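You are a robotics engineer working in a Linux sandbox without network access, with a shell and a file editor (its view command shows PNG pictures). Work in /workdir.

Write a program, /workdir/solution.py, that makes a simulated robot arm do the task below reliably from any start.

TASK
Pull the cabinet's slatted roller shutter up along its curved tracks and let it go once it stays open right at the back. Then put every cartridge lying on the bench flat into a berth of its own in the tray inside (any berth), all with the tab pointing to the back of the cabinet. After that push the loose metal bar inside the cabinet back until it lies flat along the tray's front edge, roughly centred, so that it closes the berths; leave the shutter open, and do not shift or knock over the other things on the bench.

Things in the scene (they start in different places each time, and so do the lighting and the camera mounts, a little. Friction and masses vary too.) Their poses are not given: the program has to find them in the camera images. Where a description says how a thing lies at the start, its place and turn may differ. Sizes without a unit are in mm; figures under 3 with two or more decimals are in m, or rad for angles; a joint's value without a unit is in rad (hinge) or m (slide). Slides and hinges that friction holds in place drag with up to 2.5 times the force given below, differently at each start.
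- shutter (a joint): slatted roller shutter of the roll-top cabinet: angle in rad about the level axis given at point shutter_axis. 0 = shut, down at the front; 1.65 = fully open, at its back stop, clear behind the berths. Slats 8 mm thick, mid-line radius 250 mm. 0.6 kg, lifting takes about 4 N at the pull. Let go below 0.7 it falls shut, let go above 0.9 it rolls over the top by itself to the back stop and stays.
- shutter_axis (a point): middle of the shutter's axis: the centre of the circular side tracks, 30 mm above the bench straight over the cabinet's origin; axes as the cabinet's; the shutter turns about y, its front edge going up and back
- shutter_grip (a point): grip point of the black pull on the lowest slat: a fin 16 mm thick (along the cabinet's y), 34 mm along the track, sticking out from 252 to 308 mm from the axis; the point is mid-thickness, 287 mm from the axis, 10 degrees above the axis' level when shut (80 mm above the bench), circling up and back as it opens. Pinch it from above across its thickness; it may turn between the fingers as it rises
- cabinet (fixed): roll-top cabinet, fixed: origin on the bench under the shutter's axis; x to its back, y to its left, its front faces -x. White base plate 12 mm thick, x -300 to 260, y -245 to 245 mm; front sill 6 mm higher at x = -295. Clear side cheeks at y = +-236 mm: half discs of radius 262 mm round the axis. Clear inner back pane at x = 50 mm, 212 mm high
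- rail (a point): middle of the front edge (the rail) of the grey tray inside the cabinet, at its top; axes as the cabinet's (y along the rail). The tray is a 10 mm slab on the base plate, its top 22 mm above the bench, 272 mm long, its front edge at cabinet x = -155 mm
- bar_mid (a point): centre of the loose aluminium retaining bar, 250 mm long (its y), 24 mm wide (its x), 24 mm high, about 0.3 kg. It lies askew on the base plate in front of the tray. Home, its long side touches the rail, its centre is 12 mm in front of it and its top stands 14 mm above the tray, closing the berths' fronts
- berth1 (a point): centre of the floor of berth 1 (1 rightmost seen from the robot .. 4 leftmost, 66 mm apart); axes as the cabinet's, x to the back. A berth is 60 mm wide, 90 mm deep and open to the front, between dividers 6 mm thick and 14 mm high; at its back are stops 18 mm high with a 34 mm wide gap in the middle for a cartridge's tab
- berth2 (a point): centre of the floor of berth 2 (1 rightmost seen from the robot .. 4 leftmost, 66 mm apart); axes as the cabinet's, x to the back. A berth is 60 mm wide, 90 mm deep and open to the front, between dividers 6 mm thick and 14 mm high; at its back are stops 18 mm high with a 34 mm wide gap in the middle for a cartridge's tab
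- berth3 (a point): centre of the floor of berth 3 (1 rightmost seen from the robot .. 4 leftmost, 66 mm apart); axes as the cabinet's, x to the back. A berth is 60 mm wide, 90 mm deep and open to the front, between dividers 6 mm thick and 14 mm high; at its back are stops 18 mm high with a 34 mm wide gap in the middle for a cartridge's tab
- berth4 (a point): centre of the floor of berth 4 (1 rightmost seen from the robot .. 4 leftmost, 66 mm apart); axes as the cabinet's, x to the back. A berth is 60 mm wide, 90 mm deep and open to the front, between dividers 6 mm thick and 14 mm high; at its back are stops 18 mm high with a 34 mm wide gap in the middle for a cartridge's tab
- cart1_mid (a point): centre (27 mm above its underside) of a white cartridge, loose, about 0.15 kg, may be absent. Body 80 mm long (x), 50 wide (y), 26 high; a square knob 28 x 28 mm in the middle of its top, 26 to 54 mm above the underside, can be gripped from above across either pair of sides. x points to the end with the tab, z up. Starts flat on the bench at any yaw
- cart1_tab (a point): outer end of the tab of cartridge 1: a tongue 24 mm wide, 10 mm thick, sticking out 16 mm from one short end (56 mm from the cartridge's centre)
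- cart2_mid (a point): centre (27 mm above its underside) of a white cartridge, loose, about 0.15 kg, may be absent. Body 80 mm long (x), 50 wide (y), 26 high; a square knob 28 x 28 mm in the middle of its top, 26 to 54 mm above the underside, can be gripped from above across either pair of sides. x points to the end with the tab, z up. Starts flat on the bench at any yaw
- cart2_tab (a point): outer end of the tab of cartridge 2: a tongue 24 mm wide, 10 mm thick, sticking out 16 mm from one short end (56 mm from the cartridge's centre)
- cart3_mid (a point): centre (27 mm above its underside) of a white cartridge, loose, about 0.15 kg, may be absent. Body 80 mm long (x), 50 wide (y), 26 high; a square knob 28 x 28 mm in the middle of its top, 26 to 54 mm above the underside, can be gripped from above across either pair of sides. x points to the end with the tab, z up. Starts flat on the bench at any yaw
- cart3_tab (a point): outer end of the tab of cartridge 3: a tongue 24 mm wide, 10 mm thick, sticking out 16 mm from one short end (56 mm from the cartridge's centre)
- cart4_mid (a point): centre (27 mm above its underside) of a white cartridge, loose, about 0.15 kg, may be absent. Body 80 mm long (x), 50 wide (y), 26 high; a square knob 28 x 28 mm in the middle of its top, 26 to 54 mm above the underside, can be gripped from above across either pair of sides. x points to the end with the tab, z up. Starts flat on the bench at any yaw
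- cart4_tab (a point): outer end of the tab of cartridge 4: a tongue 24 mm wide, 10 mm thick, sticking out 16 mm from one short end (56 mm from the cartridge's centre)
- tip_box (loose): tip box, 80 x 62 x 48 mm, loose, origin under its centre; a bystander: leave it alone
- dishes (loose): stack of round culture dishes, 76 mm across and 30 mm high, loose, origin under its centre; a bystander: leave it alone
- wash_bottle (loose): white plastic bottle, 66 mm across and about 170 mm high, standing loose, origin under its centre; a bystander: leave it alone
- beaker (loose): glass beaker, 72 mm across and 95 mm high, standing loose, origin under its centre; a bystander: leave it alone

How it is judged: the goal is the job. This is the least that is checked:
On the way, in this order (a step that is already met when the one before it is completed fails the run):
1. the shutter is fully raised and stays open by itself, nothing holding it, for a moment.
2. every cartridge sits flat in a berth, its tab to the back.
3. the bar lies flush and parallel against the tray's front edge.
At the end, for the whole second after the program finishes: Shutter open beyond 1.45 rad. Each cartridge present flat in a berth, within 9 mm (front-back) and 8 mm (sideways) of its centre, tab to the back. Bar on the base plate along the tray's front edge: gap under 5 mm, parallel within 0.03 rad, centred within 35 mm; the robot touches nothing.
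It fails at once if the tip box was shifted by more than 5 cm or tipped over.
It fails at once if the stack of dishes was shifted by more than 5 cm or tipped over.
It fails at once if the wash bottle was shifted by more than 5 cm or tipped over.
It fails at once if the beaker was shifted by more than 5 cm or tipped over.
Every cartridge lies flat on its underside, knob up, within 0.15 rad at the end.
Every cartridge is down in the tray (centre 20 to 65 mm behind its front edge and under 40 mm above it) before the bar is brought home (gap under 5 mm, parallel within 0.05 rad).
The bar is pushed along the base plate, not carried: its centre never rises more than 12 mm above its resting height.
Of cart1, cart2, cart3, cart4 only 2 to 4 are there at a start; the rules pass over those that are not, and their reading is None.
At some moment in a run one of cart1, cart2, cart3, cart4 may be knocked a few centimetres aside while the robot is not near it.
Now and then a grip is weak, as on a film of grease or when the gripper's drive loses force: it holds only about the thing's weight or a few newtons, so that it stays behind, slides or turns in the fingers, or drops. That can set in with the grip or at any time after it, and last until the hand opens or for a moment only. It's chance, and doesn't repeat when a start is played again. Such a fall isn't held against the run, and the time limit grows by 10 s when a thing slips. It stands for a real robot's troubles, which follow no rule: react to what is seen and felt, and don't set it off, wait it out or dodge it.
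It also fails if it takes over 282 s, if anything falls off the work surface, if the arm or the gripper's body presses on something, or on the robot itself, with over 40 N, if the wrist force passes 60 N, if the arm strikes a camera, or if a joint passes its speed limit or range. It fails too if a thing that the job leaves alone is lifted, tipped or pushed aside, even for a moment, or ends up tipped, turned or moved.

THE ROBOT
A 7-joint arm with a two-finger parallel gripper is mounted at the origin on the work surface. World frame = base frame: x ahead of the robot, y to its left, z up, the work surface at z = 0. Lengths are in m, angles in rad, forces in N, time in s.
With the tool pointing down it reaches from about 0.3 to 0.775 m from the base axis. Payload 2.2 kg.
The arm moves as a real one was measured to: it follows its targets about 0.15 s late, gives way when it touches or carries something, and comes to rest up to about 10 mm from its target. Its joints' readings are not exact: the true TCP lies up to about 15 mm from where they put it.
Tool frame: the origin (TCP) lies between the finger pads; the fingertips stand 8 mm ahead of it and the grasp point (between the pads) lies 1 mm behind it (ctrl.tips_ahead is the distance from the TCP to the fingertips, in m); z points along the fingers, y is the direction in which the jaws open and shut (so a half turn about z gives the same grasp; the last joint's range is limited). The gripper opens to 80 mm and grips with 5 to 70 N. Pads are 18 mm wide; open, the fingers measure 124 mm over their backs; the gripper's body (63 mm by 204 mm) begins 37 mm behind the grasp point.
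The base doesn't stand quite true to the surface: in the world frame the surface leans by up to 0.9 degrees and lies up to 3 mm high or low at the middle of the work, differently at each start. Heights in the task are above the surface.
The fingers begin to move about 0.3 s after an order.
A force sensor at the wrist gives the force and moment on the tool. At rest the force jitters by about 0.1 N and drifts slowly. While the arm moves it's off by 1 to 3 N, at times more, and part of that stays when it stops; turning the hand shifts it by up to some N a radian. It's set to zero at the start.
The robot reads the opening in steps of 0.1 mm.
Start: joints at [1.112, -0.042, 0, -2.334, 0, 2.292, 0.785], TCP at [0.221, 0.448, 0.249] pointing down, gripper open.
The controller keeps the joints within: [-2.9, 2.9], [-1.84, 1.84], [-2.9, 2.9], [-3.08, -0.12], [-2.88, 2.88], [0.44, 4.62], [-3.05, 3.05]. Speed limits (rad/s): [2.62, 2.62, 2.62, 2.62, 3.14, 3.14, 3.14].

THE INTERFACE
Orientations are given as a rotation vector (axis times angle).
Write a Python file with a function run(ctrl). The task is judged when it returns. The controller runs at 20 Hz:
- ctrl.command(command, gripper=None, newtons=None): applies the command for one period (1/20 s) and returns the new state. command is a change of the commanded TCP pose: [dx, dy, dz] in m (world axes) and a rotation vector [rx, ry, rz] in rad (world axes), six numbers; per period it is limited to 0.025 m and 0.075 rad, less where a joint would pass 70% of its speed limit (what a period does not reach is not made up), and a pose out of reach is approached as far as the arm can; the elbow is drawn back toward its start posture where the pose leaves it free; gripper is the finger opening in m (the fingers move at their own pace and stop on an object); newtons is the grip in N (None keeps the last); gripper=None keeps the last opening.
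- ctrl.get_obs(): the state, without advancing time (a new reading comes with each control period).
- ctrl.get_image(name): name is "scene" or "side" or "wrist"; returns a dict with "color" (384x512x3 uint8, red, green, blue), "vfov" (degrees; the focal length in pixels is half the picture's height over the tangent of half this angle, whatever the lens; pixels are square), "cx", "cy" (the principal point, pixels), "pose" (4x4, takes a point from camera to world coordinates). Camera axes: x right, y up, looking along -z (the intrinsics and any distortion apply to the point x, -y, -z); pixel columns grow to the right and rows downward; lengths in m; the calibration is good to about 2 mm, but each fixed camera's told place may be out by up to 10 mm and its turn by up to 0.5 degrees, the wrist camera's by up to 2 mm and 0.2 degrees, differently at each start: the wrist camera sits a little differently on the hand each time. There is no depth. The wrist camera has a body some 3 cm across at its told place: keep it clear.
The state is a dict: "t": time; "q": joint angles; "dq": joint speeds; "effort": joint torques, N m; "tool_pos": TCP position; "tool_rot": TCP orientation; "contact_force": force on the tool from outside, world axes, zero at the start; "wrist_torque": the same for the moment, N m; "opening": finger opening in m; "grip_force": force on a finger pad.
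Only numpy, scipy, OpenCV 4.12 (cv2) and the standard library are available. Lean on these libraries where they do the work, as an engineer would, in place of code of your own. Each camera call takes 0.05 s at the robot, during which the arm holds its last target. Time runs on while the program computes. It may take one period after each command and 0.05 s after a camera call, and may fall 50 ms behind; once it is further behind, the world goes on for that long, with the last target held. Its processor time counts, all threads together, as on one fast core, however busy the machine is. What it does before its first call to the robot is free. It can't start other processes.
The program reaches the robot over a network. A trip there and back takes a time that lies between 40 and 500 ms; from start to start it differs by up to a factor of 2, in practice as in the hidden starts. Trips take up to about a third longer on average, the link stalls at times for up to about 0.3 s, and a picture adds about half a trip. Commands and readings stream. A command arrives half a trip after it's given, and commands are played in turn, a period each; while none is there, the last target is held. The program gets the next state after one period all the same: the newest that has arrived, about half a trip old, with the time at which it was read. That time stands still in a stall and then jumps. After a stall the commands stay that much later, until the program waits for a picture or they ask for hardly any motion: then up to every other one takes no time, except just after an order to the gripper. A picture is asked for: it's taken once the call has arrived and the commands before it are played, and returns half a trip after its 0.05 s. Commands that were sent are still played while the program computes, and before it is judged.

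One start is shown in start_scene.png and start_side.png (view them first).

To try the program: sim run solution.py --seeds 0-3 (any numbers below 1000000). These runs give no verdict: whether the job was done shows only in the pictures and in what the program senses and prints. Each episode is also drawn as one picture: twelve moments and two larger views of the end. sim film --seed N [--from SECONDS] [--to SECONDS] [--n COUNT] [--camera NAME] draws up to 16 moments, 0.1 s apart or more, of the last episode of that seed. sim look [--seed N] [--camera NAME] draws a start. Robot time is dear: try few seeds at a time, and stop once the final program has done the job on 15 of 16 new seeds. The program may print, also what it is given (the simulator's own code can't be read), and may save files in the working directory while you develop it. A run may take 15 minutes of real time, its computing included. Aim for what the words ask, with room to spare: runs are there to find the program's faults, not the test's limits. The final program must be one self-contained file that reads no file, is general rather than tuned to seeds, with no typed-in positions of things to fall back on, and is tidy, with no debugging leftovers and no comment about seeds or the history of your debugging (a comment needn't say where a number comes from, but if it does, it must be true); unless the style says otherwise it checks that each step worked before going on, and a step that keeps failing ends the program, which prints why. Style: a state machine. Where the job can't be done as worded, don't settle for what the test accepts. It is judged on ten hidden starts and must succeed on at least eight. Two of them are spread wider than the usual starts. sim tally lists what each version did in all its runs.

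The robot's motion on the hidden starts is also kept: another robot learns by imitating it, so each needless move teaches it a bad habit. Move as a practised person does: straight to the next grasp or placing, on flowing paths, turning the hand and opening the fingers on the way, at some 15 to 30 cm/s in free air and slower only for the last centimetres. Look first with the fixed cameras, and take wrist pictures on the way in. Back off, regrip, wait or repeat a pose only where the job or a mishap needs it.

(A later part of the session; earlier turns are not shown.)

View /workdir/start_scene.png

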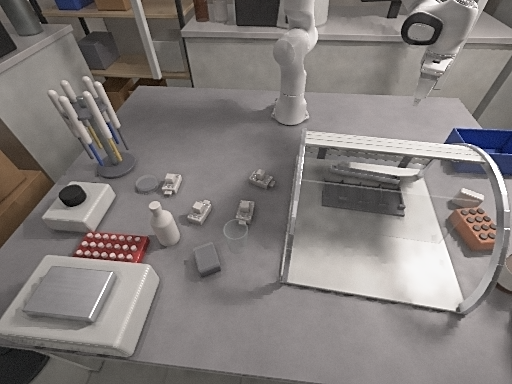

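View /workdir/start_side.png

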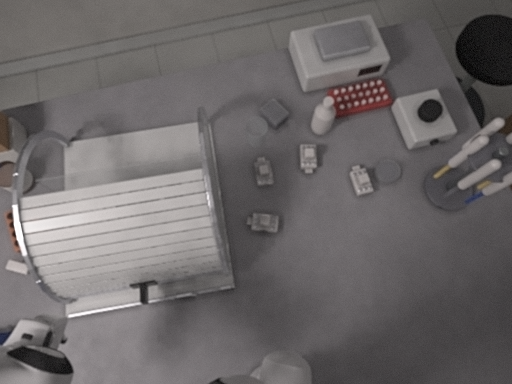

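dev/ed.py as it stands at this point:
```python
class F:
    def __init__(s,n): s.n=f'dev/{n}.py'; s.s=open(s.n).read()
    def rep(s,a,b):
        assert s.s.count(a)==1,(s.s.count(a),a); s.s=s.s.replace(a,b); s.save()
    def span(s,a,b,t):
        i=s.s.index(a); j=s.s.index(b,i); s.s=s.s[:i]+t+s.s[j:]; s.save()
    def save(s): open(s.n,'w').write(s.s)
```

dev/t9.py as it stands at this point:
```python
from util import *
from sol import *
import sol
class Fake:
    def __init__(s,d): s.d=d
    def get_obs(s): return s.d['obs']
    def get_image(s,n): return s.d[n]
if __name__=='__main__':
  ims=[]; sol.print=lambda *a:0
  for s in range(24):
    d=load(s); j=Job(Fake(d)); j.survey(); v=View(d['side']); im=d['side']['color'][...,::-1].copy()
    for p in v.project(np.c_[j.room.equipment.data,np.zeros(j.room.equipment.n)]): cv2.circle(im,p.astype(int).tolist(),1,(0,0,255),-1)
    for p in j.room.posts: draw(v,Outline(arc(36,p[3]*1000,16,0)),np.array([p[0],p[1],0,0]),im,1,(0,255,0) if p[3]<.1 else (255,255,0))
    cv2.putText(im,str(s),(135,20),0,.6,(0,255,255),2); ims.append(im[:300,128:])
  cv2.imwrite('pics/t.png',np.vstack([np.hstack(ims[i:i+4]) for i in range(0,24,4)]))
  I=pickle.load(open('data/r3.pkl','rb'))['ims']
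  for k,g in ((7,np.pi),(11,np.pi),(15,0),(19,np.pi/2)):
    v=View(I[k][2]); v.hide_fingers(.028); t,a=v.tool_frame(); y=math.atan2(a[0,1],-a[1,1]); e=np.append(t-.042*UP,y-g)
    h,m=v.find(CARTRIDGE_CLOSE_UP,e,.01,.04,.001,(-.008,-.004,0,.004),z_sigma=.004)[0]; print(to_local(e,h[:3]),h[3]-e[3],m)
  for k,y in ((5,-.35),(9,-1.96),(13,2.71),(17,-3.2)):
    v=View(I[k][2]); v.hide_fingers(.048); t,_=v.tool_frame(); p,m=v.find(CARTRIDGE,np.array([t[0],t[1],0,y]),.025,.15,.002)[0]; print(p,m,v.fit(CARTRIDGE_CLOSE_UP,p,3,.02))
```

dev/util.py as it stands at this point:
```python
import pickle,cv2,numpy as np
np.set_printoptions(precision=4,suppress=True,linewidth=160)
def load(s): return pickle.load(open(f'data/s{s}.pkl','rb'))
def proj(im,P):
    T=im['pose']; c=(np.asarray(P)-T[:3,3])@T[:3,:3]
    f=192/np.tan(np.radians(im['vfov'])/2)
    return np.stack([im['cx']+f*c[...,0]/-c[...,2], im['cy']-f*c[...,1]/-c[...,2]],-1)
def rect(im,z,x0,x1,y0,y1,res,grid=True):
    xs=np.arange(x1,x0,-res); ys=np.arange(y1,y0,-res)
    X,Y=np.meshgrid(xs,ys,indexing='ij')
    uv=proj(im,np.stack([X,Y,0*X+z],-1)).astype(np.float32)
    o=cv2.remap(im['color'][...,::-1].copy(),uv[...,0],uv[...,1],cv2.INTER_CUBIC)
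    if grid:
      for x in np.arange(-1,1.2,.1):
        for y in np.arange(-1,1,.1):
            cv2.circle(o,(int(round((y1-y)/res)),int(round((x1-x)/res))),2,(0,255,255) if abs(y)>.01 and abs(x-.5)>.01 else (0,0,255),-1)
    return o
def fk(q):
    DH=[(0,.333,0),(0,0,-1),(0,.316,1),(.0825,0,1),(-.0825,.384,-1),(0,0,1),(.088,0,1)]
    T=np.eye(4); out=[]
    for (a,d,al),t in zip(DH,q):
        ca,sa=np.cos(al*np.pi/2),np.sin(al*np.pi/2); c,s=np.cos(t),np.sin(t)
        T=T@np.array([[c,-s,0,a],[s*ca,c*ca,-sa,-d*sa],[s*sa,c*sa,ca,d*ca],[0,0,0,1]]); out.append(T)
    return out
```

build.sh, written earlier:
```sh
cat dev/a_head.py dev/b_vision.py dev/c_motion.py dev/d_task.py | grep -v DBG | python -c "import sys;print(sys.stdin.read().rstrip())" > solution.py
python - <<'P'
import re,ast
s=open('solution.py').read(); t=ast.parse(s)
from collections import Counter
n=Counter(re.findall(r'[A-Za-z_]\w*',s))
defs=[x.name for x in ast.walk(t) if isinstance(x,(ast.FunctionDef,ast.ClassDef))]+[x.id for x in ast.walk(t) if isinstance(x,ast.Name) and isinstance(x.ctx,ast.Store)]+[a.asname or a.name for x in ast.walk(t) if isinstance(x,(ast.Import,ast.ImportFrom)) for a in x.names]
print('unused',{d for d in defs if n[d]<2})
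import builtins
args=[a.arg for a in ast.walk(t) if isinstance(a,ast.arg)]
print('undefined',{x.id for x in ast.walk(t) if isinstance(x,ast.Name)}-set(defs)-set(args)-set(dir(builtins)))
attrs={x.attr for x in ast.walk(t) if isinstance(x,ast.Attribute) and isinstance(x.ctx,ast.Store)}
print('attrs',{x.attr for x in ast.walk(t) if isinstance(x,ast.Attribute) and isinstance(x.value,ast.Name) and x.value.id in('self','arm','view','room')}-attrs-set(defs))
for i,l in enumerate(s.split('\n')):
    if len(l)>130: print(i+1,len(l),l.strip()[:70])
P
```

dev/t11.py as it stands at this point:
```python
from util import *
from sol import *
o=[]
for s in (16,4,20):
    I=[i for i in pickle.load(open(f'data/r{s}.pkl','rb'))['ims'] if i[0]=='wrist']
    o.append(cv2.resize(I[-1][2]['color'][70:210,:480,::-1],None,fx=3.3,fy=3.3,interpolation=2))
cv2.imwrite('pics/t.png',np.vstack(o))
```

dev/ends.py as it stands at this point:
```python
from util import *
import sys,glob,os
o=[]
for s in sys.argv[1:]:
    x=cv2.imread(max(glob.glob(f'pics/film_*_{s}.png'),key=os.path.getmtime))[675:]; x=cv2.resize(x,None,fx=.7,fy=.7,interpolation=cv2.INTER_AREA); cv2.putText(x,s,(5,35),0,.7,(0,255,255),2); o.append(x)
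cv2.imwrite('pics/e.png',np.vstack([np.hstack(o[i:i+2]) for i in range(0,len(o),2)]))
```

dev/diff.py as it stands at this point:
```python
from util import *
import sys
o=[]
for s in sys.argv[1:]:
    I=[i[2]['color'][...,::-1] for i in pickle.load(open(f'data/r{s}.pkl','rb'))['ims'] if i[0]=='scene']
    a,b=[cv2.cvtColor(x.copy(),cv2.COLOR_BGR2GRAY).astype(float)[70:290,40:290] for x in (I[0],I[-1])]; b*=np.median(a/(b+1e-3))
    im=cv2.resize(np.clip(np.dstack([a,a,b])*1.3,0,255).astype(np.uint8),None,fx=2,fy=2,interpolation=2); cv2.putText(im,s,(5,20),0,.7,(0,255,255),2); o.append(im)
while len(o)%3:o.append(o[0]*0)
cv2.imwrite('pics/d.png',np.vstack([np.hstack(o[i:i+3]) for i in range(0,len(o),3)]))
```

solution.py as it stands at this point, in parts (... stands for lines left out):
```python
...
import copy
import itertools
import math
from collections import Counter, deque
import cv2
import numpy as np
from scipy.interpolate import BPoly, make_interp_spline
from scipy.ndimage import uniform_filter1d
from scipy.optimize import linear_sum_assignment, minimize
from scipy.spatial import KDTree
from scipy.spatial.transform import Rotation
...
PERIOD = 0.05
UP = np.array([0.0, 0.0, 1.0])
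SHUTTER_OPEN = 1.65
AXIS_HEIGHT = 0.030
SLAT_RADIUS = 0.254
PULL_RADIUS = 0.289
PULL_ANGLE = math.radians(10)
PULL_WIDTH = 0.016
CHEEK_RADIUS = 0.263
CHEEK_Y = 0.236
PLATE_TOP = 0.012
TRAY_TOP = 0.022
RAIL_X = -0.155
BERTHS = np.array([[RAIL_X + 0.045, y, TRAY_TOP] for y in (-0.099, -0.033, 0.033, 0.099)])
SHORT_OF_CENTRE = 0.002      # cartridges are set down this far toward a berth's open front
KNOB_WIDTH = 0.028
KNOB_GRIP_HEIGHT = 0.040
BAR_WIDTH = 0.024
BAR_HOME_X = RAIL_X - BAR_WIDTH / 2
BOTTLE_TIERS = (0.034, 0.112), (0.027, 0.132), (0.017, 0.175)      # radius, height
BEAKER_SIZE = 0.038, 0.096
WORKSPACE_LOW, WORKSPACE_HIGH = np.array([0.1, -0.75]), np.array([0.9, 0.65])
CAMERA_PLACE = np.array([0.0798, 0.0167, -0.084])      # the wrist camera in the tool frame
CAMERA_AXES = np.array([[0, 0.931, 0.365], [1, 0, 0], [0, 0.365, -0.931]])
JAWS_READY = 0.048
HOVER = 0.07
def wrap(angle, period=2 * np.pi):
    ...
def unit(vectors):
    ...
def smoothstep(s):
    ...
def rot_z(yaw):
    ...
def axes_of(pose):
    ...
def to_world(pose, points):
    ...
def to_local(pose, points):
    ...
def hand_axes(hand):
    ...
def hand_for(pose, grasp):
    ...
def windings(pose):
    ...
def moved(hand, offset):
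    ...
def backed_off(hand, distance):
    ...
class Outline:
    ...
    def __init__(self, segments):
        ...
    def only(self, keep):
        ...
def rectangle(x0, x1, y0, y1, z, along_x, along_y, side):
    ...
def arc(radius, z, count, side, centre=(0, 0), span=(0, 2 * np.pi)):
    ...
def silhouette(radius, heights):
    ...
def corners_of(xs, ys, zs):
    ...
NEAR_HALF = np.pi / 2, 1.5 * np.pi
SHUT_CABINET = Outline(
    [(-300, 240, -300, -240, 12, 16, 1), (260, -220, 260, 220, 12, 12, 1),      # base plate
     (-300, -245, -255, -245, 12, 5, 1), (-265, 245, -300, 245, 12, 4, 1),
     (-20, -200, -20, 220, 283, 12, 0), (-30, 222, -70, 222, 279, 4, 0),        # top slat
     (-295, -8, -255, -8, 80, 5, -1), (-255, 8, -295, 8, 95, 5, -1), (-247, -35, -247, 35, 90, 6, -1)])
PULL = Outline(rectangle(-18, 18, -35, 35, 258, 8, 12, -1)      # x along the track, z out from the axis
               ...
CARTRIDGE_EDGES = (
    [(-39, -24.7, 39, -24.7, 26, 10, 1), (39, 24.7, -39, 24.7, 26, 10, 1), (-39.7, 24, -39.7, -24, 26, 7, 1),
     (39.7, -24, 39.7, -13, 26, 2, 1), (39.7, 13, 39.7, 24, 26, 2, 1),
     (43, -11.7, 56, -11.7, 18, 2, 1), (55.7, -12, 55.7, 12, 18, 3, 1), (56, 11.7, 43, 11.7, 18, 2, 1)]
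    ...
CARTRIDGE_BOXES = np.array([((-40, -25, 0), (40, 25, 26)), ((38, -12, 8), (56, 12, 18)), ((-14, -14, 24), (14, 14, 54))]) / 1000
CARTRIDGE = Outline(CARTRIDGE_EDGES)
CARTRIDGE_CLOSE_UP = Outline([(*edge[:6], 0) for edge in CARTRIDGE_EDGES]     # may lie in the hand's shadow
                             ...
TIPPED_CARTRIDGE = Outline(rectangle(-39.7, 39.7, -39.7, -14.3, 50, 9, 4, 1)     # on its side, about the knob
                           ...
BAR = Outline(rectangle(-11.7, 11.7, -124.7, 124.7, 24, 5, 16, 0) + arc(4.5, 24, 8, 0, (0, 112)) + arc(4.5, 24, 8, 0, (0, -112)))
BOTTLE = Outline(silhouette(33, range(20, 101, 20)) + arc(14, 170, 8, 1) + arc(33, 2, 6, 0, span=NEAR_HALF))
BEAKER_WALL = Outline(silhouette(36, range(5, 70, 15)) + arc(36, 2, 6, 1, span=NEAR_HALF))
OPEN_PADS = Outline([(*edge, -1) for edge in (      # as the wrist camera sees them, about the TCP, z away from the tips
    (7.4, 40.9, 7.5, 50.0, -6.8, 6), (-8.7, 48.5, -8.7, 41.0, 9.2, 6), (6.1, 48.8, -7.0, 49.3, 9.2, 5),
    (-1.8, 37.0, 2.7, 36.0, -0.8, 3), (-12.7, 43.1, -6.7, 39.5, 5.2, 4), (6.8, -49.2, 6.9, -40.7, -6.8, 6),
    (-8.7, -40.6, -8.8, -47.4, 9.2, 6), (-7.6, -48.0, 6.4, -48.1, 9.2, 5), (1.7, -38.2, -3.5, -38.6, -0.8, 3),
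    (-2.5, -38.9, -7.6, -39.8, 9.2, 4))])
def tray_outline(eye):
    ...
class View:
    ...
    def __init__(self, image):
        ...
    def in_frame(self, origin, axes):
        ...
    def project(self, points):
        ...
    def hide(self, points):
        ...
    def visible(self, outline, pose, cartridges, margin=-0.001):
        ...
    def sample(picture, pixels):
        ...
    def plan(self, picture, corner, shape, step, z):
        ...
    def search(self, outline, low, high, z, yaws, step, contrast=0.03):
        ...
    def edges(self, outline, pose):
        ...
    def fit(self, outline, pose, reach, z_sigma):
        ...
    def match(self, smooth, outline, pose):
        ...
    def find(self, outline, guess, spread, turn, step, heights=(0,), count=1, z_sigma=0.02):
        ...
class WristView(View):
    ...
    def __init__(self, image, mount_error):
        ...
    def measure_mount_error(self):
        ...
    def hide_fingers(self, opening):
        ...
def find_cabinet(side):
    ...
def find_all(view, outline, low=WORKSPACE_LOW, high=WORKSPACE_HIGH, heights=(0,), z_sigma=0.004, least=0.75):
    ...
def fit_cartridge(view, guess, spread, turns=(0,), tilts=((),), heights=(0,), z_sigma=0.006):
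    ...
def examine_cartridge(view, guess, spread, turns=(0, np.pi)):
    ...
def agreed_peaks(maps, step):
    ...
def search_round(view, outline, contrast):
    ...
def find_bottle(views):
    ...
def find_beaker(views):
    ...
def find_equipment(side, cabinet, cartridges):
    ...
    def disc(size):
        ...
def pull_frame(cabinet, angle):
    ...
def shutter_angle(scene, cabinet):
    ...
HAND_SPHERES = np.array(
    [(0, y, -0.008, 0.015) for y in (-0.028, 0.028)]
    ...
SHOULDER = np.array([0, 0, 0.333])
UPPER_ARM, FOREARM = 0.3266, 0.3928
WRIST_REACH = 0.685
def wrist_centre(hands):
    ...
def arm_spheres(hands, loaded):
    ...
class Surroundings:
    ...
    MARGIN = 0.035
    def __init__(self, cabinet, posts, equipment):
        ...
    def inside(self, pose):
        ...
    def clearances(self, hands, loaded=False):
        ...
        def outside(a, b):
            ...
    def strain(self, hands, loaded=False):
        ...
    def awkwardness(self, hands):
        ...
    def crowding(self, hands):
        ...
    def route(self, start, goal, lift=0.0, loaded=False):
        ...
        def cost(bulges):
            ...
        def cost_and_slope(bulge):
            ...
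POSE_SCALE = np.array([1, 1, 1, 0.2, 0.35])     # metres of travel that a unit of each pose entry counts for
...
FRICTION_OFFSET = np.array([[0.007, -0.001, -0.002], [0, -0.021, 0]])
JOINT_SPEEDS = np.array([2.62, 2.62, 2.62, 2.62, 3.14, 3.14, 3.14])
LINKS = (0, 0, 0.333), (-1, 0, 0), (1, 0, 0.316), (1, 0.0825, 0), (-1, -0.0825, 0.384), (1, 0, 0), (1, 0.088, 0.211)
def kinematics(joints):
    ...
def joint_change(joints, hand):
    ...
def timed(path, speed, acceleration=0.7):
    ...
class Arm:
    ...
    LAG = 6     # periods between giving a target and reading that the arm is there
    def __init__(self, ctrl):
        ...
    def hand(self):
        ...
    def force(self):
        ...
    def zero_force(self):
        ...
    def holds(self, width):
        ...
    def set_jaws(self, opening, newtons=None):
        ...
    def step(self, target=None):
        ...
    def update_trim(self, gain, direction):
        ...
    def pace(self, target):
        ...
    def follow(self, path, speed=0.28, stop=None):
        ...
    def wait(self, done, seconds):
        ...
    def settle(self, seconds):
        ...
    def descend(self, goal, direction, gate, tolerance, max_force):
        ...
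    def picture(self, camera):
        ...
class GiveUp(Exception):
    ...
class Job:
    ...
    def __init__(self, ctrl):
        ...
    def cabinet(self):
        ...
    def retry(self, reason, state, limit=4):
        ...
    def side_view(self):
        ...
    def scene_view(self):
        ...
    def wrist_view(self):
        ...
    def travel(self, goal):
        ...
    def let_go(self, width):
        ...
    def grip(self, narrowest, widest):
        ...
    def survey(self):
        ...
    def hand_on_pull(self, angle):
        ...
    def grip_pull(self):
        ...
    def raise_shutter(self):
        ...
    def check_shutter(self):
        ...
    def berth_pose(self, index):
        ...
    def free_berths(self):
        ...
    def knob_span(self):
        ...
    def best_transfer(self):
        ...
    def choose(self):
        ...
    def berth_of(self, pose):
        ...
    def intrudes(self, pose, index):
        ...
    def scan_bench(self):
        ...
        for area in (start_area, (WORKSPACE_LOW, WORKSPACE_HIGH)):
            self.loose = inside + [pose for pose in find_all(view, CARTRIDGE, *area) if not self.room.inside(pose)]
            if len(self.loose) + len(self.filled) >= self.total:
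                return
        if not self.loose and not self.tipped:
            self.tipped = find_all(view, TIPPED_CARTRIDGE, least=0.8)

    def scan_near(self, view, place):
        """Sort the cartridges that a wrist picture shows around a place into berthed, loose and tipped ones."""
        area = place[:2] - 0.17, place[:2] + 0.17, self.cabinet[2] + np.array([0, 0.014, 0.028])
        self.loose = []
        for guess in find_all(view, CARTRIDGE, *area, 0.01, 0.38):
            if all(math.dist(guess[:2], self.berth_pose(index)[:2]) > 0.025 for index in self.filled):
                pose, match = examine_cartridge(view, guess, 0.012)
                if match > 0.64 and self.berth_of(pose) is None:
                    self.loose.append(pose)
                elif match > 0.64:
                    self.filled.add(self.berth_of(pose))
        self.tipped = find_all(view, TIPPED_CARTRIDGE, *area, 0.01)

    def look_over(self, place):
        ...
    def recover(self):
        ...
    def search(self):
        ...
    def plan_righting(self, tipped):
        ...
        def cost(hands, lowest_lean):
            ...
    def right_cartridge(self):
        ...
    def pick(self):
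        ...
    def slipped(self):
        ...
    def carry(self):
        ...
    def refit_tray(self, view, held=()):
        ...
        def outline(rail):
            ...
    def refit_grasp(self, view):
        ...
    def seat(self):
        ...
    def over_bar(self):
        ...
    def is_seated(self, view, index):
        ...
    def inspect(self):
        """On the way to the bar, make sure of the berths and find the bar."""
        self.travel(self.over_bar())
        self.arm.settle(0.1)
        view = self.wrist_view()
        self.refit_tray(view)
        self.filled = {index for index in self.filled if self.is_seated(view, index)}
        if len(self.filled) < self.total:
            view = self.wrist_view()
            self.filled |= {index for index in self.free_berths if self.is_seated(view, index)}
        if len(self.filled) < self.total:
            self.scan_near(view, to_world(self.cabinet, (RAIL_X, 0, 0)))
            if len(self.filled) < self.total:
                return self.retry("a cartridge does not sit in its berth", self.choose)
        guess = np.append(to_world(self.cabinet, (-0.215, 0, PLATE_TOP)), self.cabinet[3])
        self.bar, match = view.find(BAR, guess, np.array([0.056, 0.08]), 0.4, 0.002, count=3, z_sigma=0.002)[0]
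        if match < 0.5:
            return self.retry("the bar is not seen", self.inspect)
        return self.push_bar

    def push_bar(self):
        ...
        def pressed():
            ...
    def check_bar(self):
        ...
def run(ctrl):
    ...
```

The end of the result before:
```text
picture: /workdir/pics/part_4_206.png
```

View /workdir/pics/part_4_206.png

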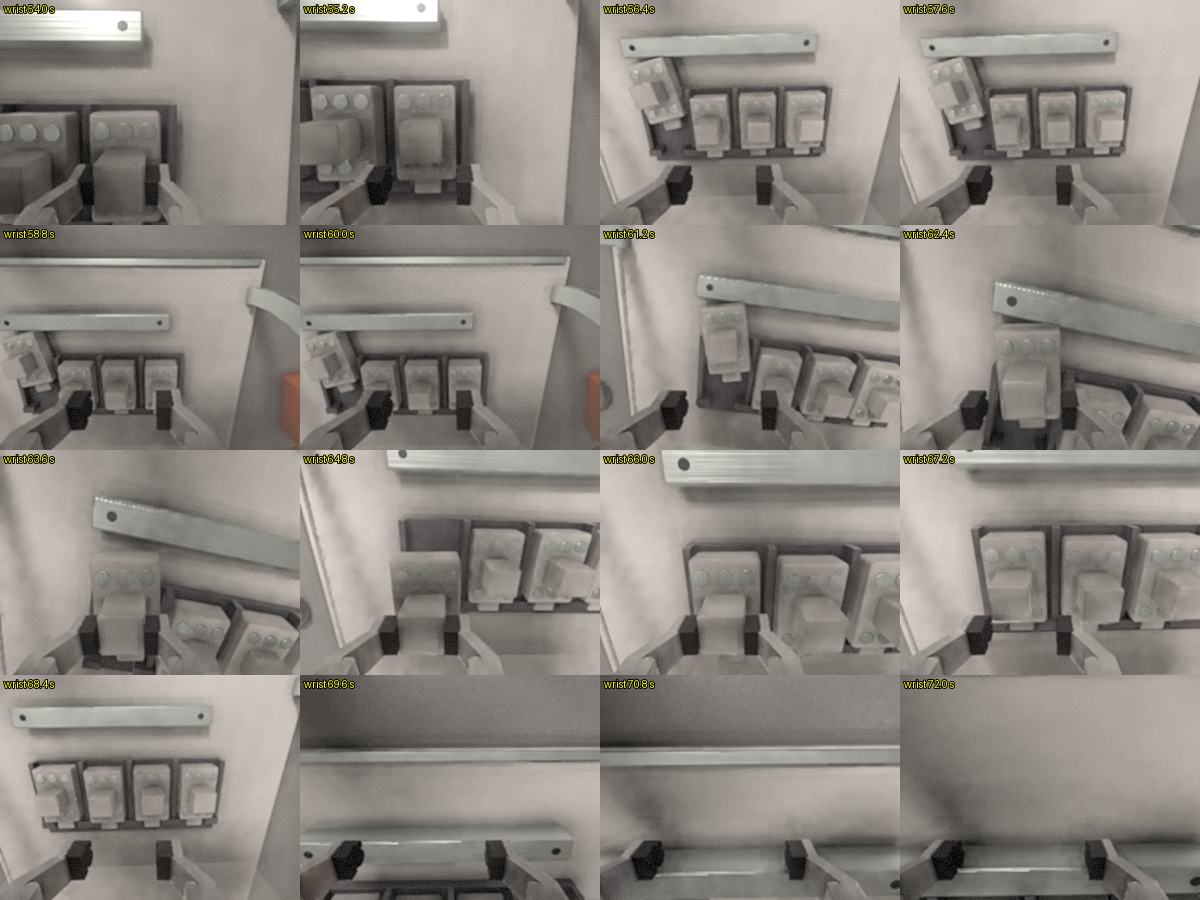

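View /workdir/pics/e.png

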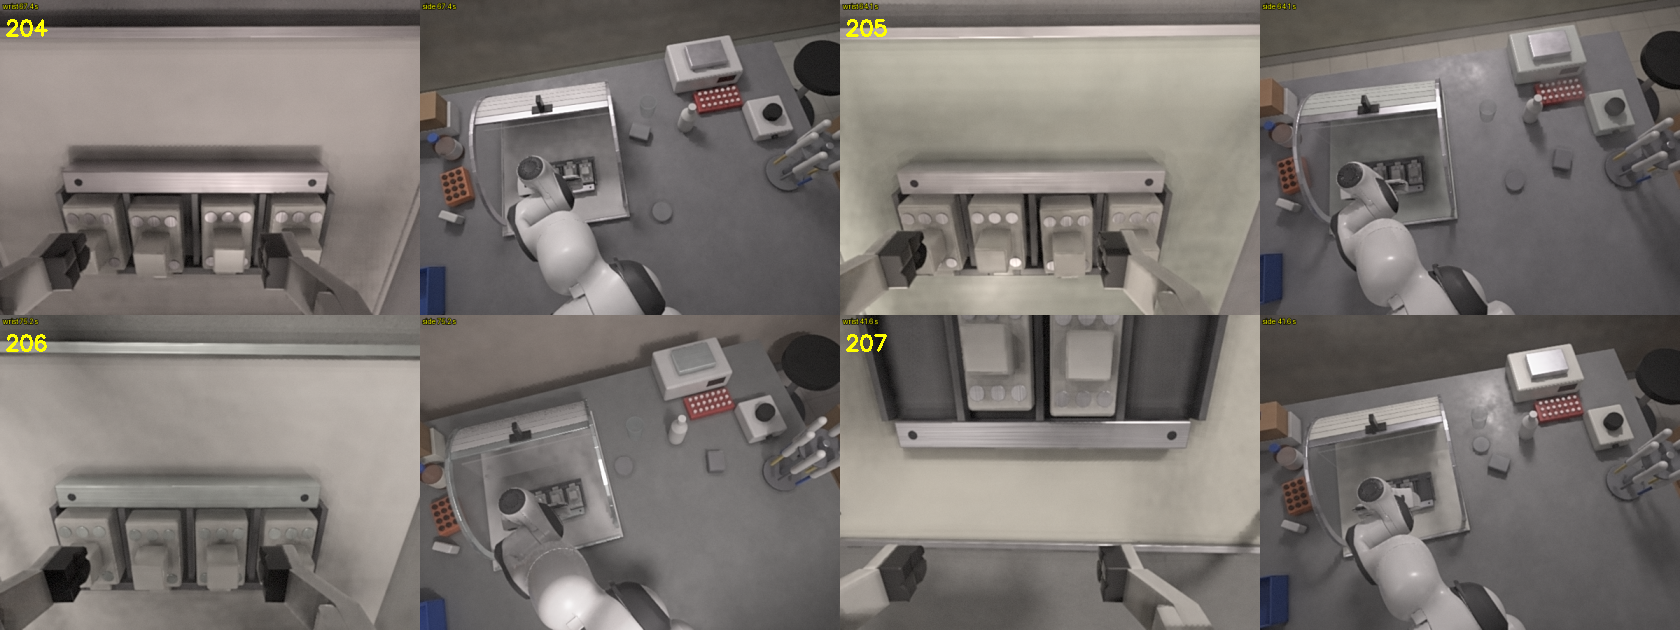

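```bash
cd /workdir && cat > dev/e16.py <<'E'
from ed import F
d=F('d_task')
d.span("    def scan_near(","        self.tipped = find_all(view, TIPPED_CARTRIDGE, *area",'''    def scan_near(self, view, place, hints=()):
        """Sort the cartridges that a wrist picture shows around a place into berthed, loose and tipped ones."""
        area = place[:2] - 0.17, place[:2] + 0.17, self.cabinet[2] + np.array([0, 0.014, 0.028])
        self.loose = []
        for guess in [*find_all(view, CARTRIDGE, *area, 0.01, 0.38), *hints]:
            known = [*self.loose, *map(self.berth_pose, self.filled)]
            if len(known) >= self.total or any(math.dist(guess[:2], other[:2]) < 0.045 for other in known):
                continue
            pose, match = examine_cartridge(view, guess, 0.018)
            print('DBG near', to_local(self.cabinet, pose[:3]), pose[3:], match)
            if match > 0.64 and self.berth_of(pose) is None:
                self.loose.append(pose)
            elif match > 0.64:
                self.filled.add(self.berth_of(pose))
''')
d.rep("            self.scan_near(view, to_world(self.cabinet, (RAIL_X, 0, 0)))\n","""            over_rail = [np.append(to_world(berth, (-0.055, 0, 0)), berth[3]) for berth in map(self.berth_pose, self.free_berths)]
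            self.scan_near(view, to_world(self.cabinet, (RAIL_X, 0, 0)), over_rail)
""")
E
python dev/e16.py; cat > dev/t26.py <<'E'
from t9 import *
import sys
np.set_printoptions(precision=3,suppress=True)
for s,k,filled in ((1000,18,{0,1,2}),(1000,19,{0,1,2}),(0,18,{1,2,3}),(0,19,{1,2,3}),(7,18,{2})):
    d=pickle.load(open(f'data/r{s}.pkl','rb')); I=d['ims']; me=WristView(I[2][2],np.zeros(3)).measure_mount_error()
    T={c[0]:c[3] for c in d['calls'] if c[1]=='TRAY' and np.linalg.norm(c[2][:2])>.3 and abs(c[2][2])<.02 and c[4]>.6}
    rail=np.median(list(T.values()),axis=0); cab=np.append(to_world(rail,(-RAIL_X,0,0)),rail[3])
    j=Job(Fake(load(0))); j.room=Surroundings(cab,[],None); j.filled=set(filled); j.total=len(filled)+1
    v=WristView(I[k][2],me); v.hide_fingers(I[k][3]['opening']); H=[np.append(to_world(b,(-.055,0,0)),b[3]) for b in map(j.berth_pose,j.free_berths)]
    print(s,k,[(to_local(cab,p[:3]),p[3:],round(m,2)) for p,m in (examine_cartridge(v,h,.018) for h in H)]); j.scan_near(v,rail,H); print('  ->',len(j.loose),len(j.tipped))
E
python dev/t26.py; bash dev/build.sh
```

```text
1000 18 [(array([-0.163,  0.102,  0.018]), array([-0.065, -0.031, -0.223]), 0.93)]
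DBG near [-0.163  0.102  0.018] [-0.065 -0.031 -0.224] 0.9326980239698779
  -> 1 0
1000 19 [(array([-0.164,  0.103,  0.018]), array([-0.072, -0.033, -0.24 ]), 0.88)]
DBG near [-0.164  0.102  0.019] [-0.035  0.079 -0.248] 0.6354989123278255
DBG near [-0.164  0.103  0.018] [-0.072 -0.033 -0.24 ] 0.8758637536796126
  -> 1 0
0 18 [(array([-0.16 , -0.095,  0.021]), array([-0.026, -0.036, -0.238]), 0.83)]
DBG near [-0.16  -0.095  0.021] [-0.025 -0.037 -0.238] 0.8309257464977904
  -> 1 0
0 19 [(array([-0.163, -0.094,  0.02 ]), array([-0.032, -0.024, -0.249]), 0.87)]
DBG near [-0.163 -0.094  0.02 ] [-0.031 -0.025 -0.249] 0.8628896939024633
  -> 1 0
7 18 [(array([-0.156, -0.092,  0.015]), array([-0.093]), 0.35), (array([-0.144, -0.036,  0.025]), array([-0.022]), 0.76), (array([-0.162,  0.086,  0.021]), array([-0.059]), 0.32)]
DBG near [-0.144 -0.036  0.025] [6.262] 0.764144855298494
  -> 1 0
unused {'run'}
undefined set()
attrs set()
```

```bash
cd /workdir && sim run solution.py --seeds 300-303 | grep -v drawn; python dev/ends.py 300 301 302 303
```

View /workdir/pics/e.png

```text
seed 300: ran (69.73 s, 1.99 s of it while the program computed)
  peaks (forces smoothed over 0.04 s; joint_speed as a share of its limit): {'wrist_N': 13.59, 'joint_speed': 0.45}
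  printed:
    38.3 s: the cartridge slipped out of the fingers; trying again
    Done: shutter open, 4 cartridges berthed, bar 1 mm from the rail and 7 mm off centre
seed 301: ran (72.82 s, 2.05 s of it while the program computed)
  peaks (forces smoothed over 0.04 s; joint_speed as a share of its limit): {'wrist_N': 18.12, 'joint_speed': 0.62}
  printed:
    51.3 s: the cartridge slipped out of the fingers; trying again
    Done: shutter open, 4 cartridges berthed, bar 0 mm from the rail and 3 mm off centre
seed 302: ran (71.21 s, 1.9 s of it while the program computed)
  peaks (forces smoothed over 0.04 s; joint_speed as a share of its limit): {'wrist_N': 16.51, 'joint_speed': 0.4}
  printed:
    37.8 s: the cartridge slipped out of the fingers; trying again
    Done: shutter open, 4 cartridges berthed, bar 1 mm from the rail and 2 mm off centre
seed 303: ran (54.29 s, 1.5 s of it while the program computed)
  peaks (forces smoothed over 0.04 s; joint_speed as a share of its limit): {'wrist_N': 15.6, 'joint_speed': 0.5}
  printed:
    Done: shutter open, 3 cartridges berthed, bar 0 mm from the rail and 3 mm off centre
4 run
```

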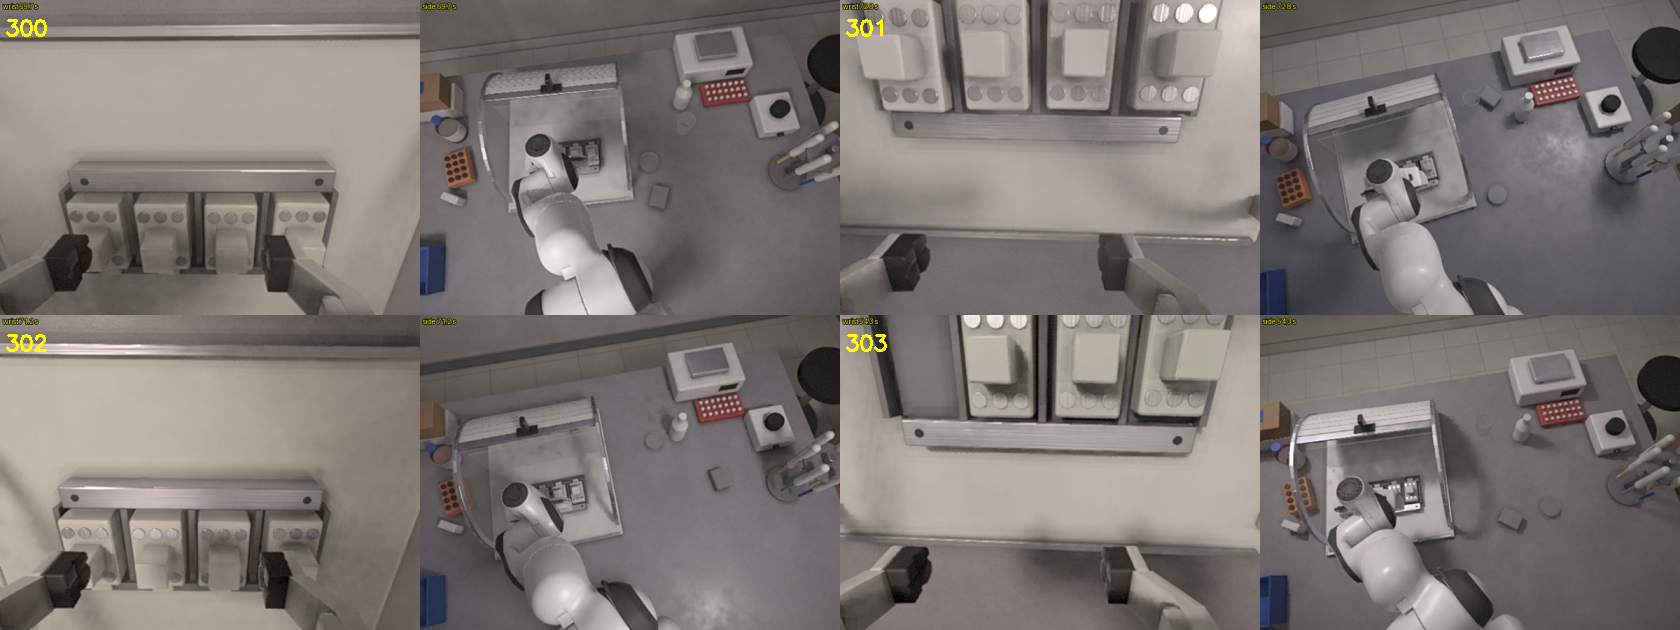

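```bash
cd /workdir && sim run solution.py --seeds 304-307 | grep -v drawn; python dev/ends.py 304 305 306 307
```

View /workdir/pics/e.png

```text
seed 304: ran (67.6 s, 1.0 s of it while the program computed)
  peaks (forces smoothed over 0.04 s; joint_speed as a share of its limit): {'wrist_N': 15.8, 'joint_speed': 0.4}
  printed:
    Done: shutter open, 4 cartridges berthed, bar 0 mm from the rail and 0 mm off centre
seed 305: ran (72.02 s, 2.04 s of it while the program computed)
  peaks (forces smoothed over 0.04 s; joint_speed as a share of its limit): {'wrist_N': 13.56, 'joint_speed': 0.43}
  printed:
    Done: shutter open, 4 cartridges berthed, bar 1 mm from the rail and 4 mm off centre
seed 306: ran (42.99 s, 1.28 s of it while the program computed)
  peaks (forces smoothed over 0.04 s; joint_speed as a share of its limit): {'wrist_N': 14.43, 'joint_speed': 0.51}
  printed:
    Done: shutter open, 2 cartridges berthed, bar 0 mm from the rail and 8 mm off centre
seed 307: ran (59.66 s, 1.96 s of it while the program computed)
  peaks (forces smoothed over 0.04 s; joint_speed as a share of its limit): {'wrist_N': 13.81, 'joint_speed': 0.51}
  printed:
    39.0 s: the cartridge slipped out of the fingers; trying again
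    Done: shutter open, 3 cartridges berthed, bar 0 mm from the rail and 0 mm off centre
4 run
```

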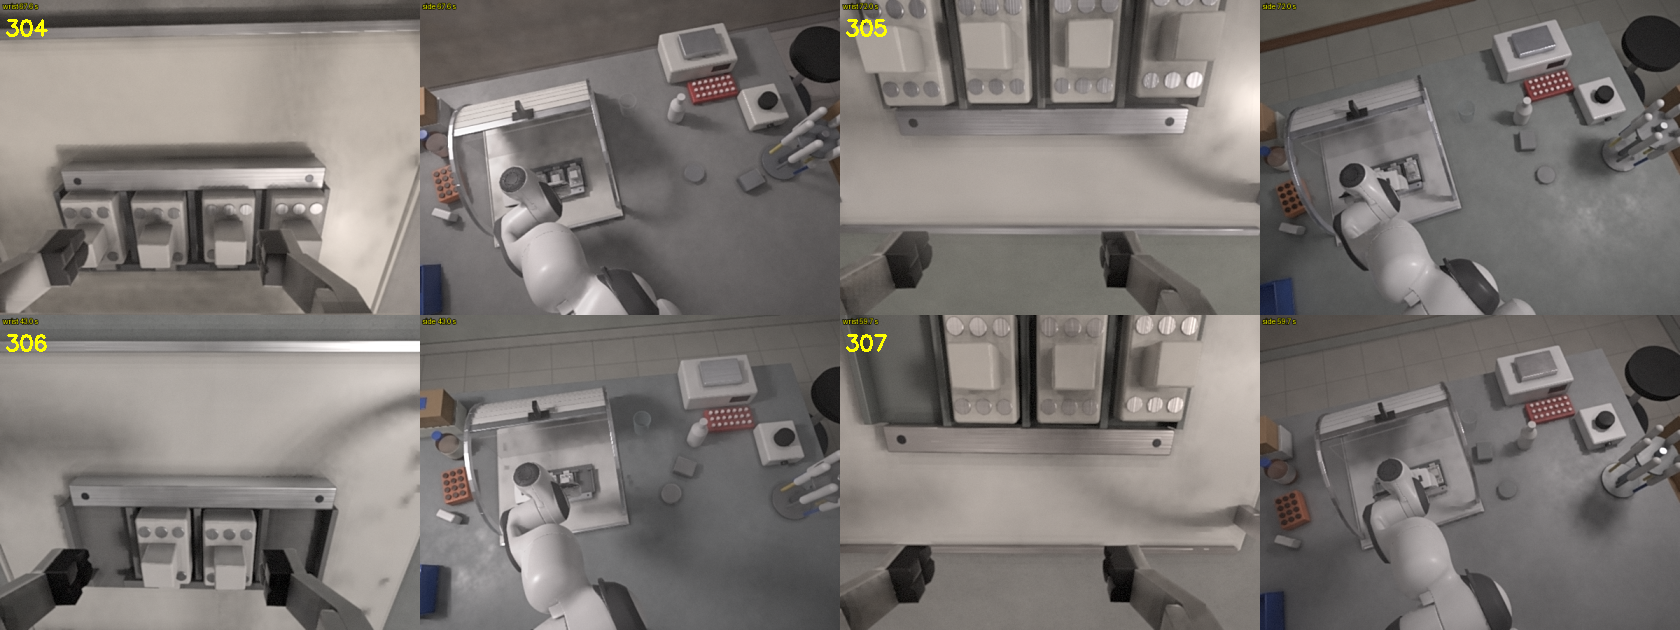

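```bash
cd /workdir && sim run solution.py --seeds 308-311 | grep -v drawn; python dev/ends.py 308 309 310 311; sim tally | tail -2
```

View /workdir/pics/e.png

```text
seed 308: ran (53.33 s, 1.27 s of it while the program computed)
  peaks (forces smoothed over 0.04 s; joint_speed as a share of its limit): {'wrist_N': 15.03, 'joint_speed': 0.41}
  printed:
    Done: shutter open, 3 cartridges berthed, bar 1 mm from the rail and 0 mm off centre
seed 309: ran (44.44 s, 0.99 s of it while the program computed)
  peaks (forces smoothed over 0.04 s; joint_speed as a share of its limit): {'wrist_N': 16.84, 'joint_speed': 0.61}
  printed:
    Done: shutter open, 2 cartridges berthed, bar 0 mm from the rail and 4 mm off centre
seed 310: ran (64.73 s, 1.68 s of it while the program computed)
  peaks (forces smoothed over 0.04 s; joint_speed as a share of its limit): {'wrist_N': 14.88, 'joint_speed': 0.43}
  printed:
    Done: shutter open, 4 cartridges berthed, bar 2 mm from the rail and 3 mm off centre
seed 311: ran (74.64 s, 1.71 s of it while the program computed)
  peaks (forces smoothed over 0.04 s; joint_speed as a share of its limit): {'wrist_N': 13.69, 'joint_speed': 0.5}
  printed:
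    59.4 s: a cartridge does not sit in its berth; trying again
    Done: shutter open, 4 cartridges berthed, bar 0 mm from the rail and 4 mm off centre
4 run
version 20, solution.py: 4 runs, on seeds 204-207; peak wrist force 16 N, highest fall 0 mm, largest shift of a thing to be left alone 0 mm
version 21, solution.py as it stands: 12 runs, on seeds 300-311; peak wrist force 18 N, highest fall 1 mm, largest shift of a thing to be left alone 9 mm
```

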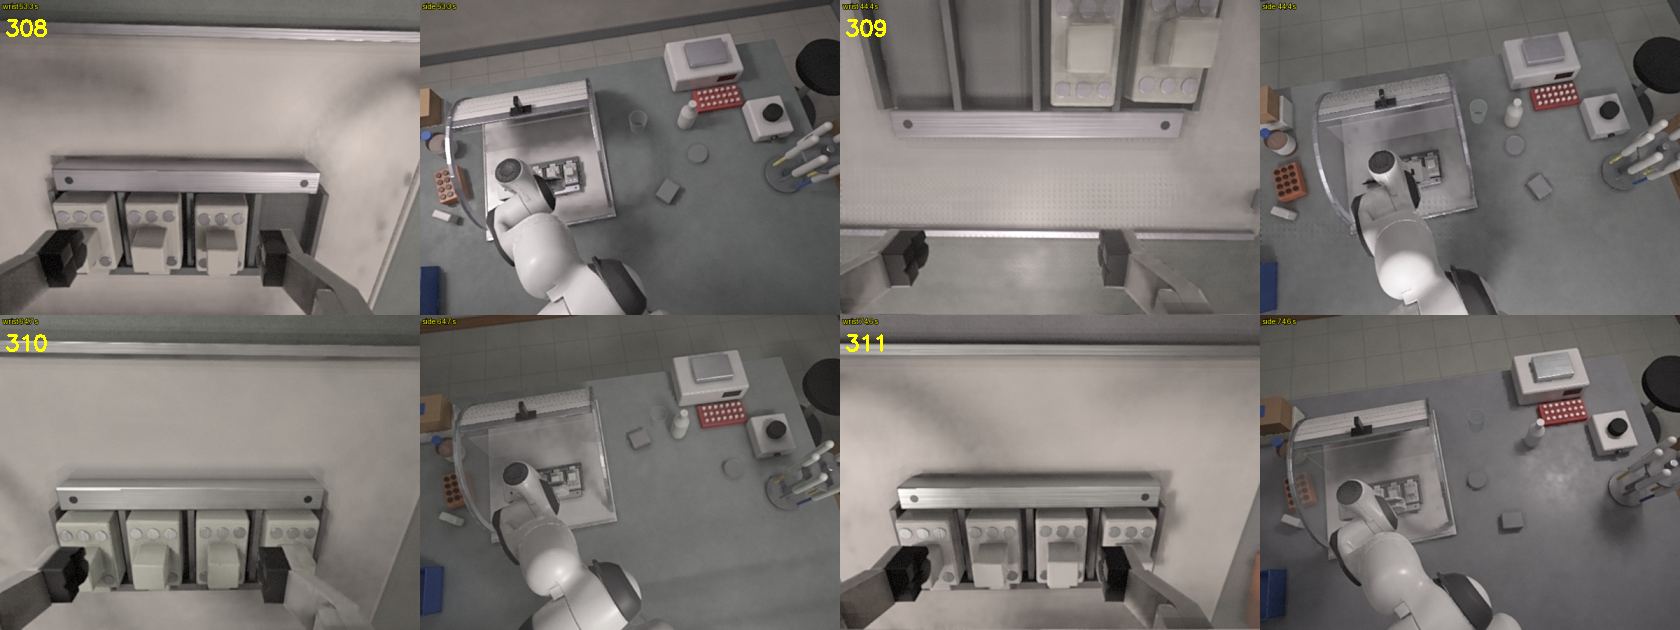

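```bash
cd /workdir && cat > dev/fd.py <<'E'
from util import *
import sys,glob,os
o=[]
for s in sys.argv[1:]:
    x=cv2.imread(max(glob.glob(f'pics/film_*_{s}.png'),key=os.path.getmtime)); a,b=[cv2.cvtColor(y,cv2.COLOR_BGR2GRAY).astype(np.float32)[30:190,:180] for y in (x[:225,:300],x[450:675,900:])]
    a,b=[y/cv2.GaussianBlur(y,(0,0),6) for y in (a,b)]
    y=np.clip(np.dstack([a,a,b])*260-130,0,255).astype(np.uint8); y=cv2.resize(y,None,fx=2.4,fy=2.4,interpolation=cv2.INTER_CUBIC); cv2.putText(y,s,(5,25),0,.8,(0,255,255),2); o.append(y)
cv2.imwrite('pics/d.png',np.vstack([np.hstack(o[i:i+4]) for i in range(0,len(o),4)]))
E
python dev/fd.py $(seq 300 311)
```

View /workdir/pics/d.png

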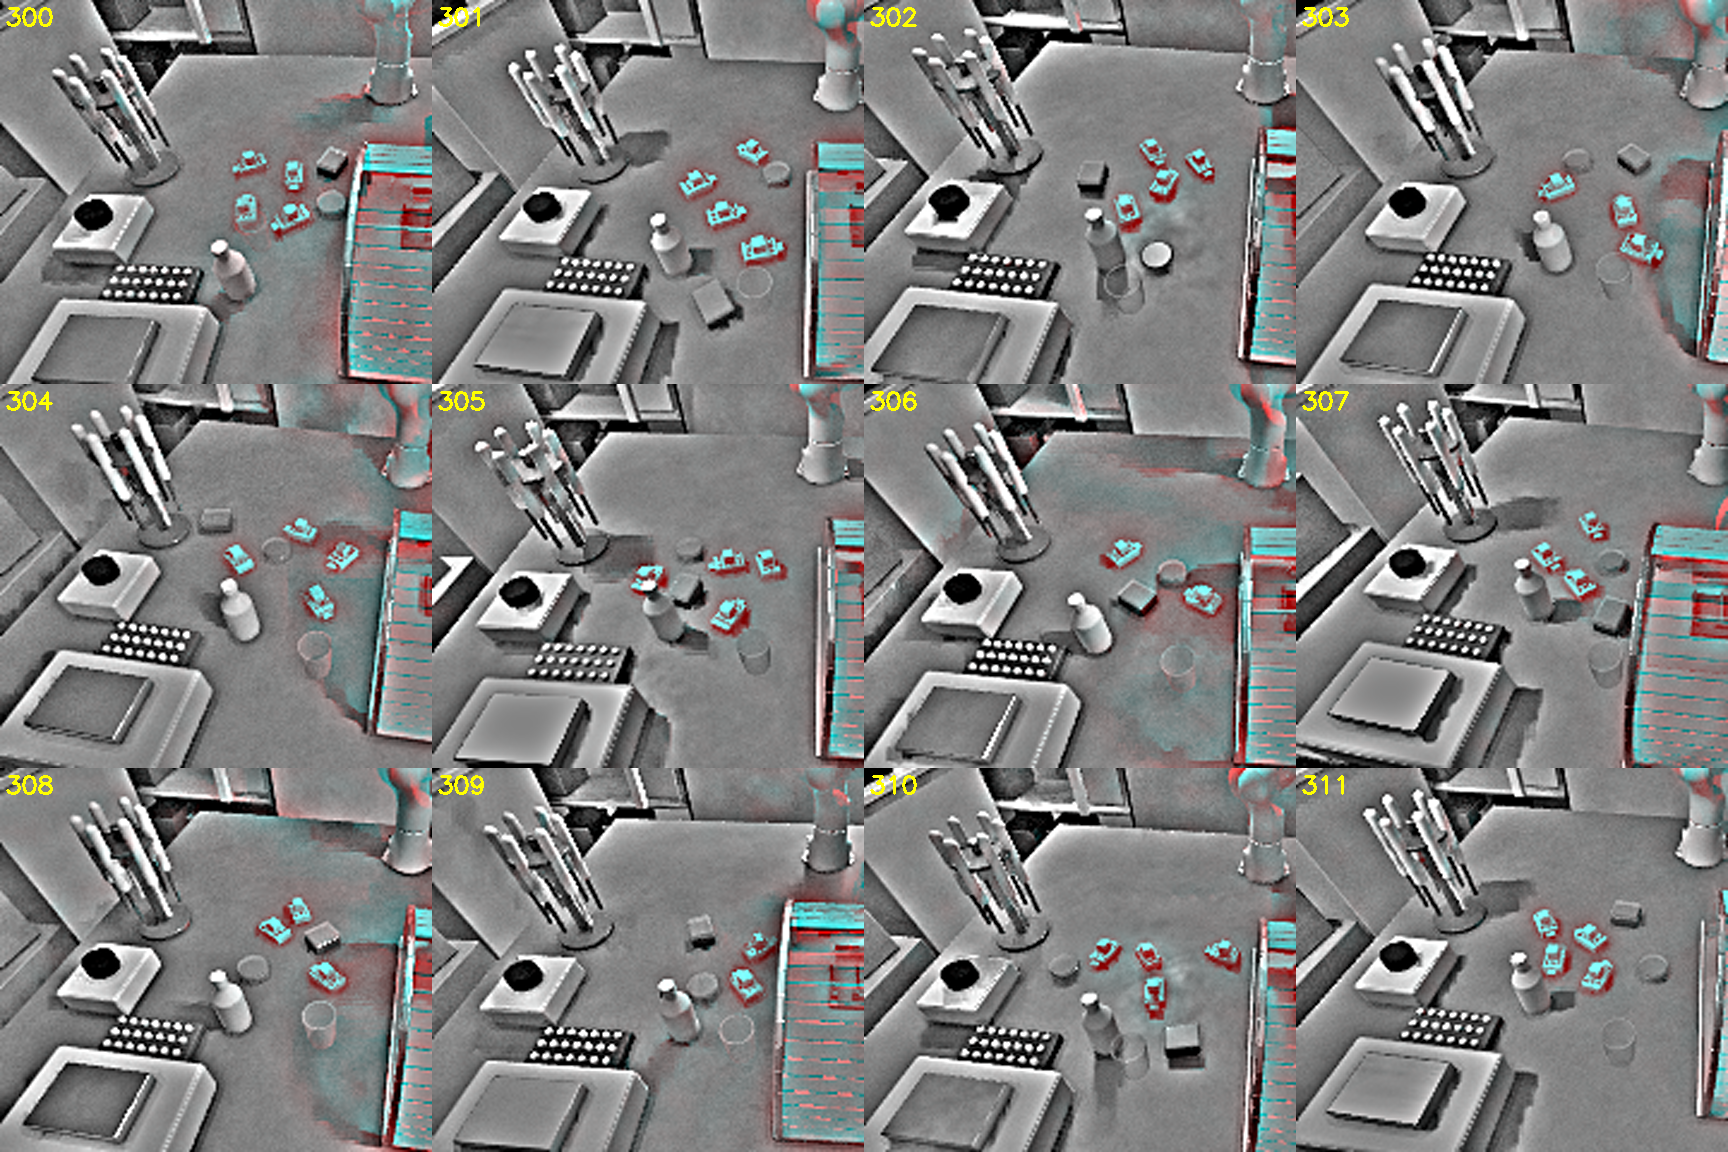

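```bash
cd /workdir && for s in 300 305; do sim film --seed $s --n 2 --camera side; done; python - <<'E'
import cv2,glob,os,numpy as np
o=[]
for s in (300,305):
    x=cv2.imread(max(glob.glob(f'pics/part_*_{s}.png'),key=os.path.getmtime)); print(x.shape); h=x.shape[0]; w=h*4//3
    a,b=[cv2.resize(cv2.cvtColor(y,cv2.COLOR_BGR2GRAY),(600,450)).astype(np.float32)[70:330,280:520] for y in (x[:,:w],x[:,w:2*w])]
    a,b=[y/cv2.GaussianBlur(y,(0,0),8) for y in (a,b)]
    o.append(cv2.resize(np.clip(np.dstack([a,a,b])*400-270,0,255).astype(np.uint8),None,fx=3,fy=3,interpolation=cv2.INTER_CUBIC))
cv2.imwrite('pics/d.png',np.hstack(o))
E
```

View /workdir/pics/d.png

```text
picture: /workdir/pics/part_5_300.png
picture: /workdir/pics/part_6_305.png
(450, 1200, 3)
(450, 1200, 3)
```

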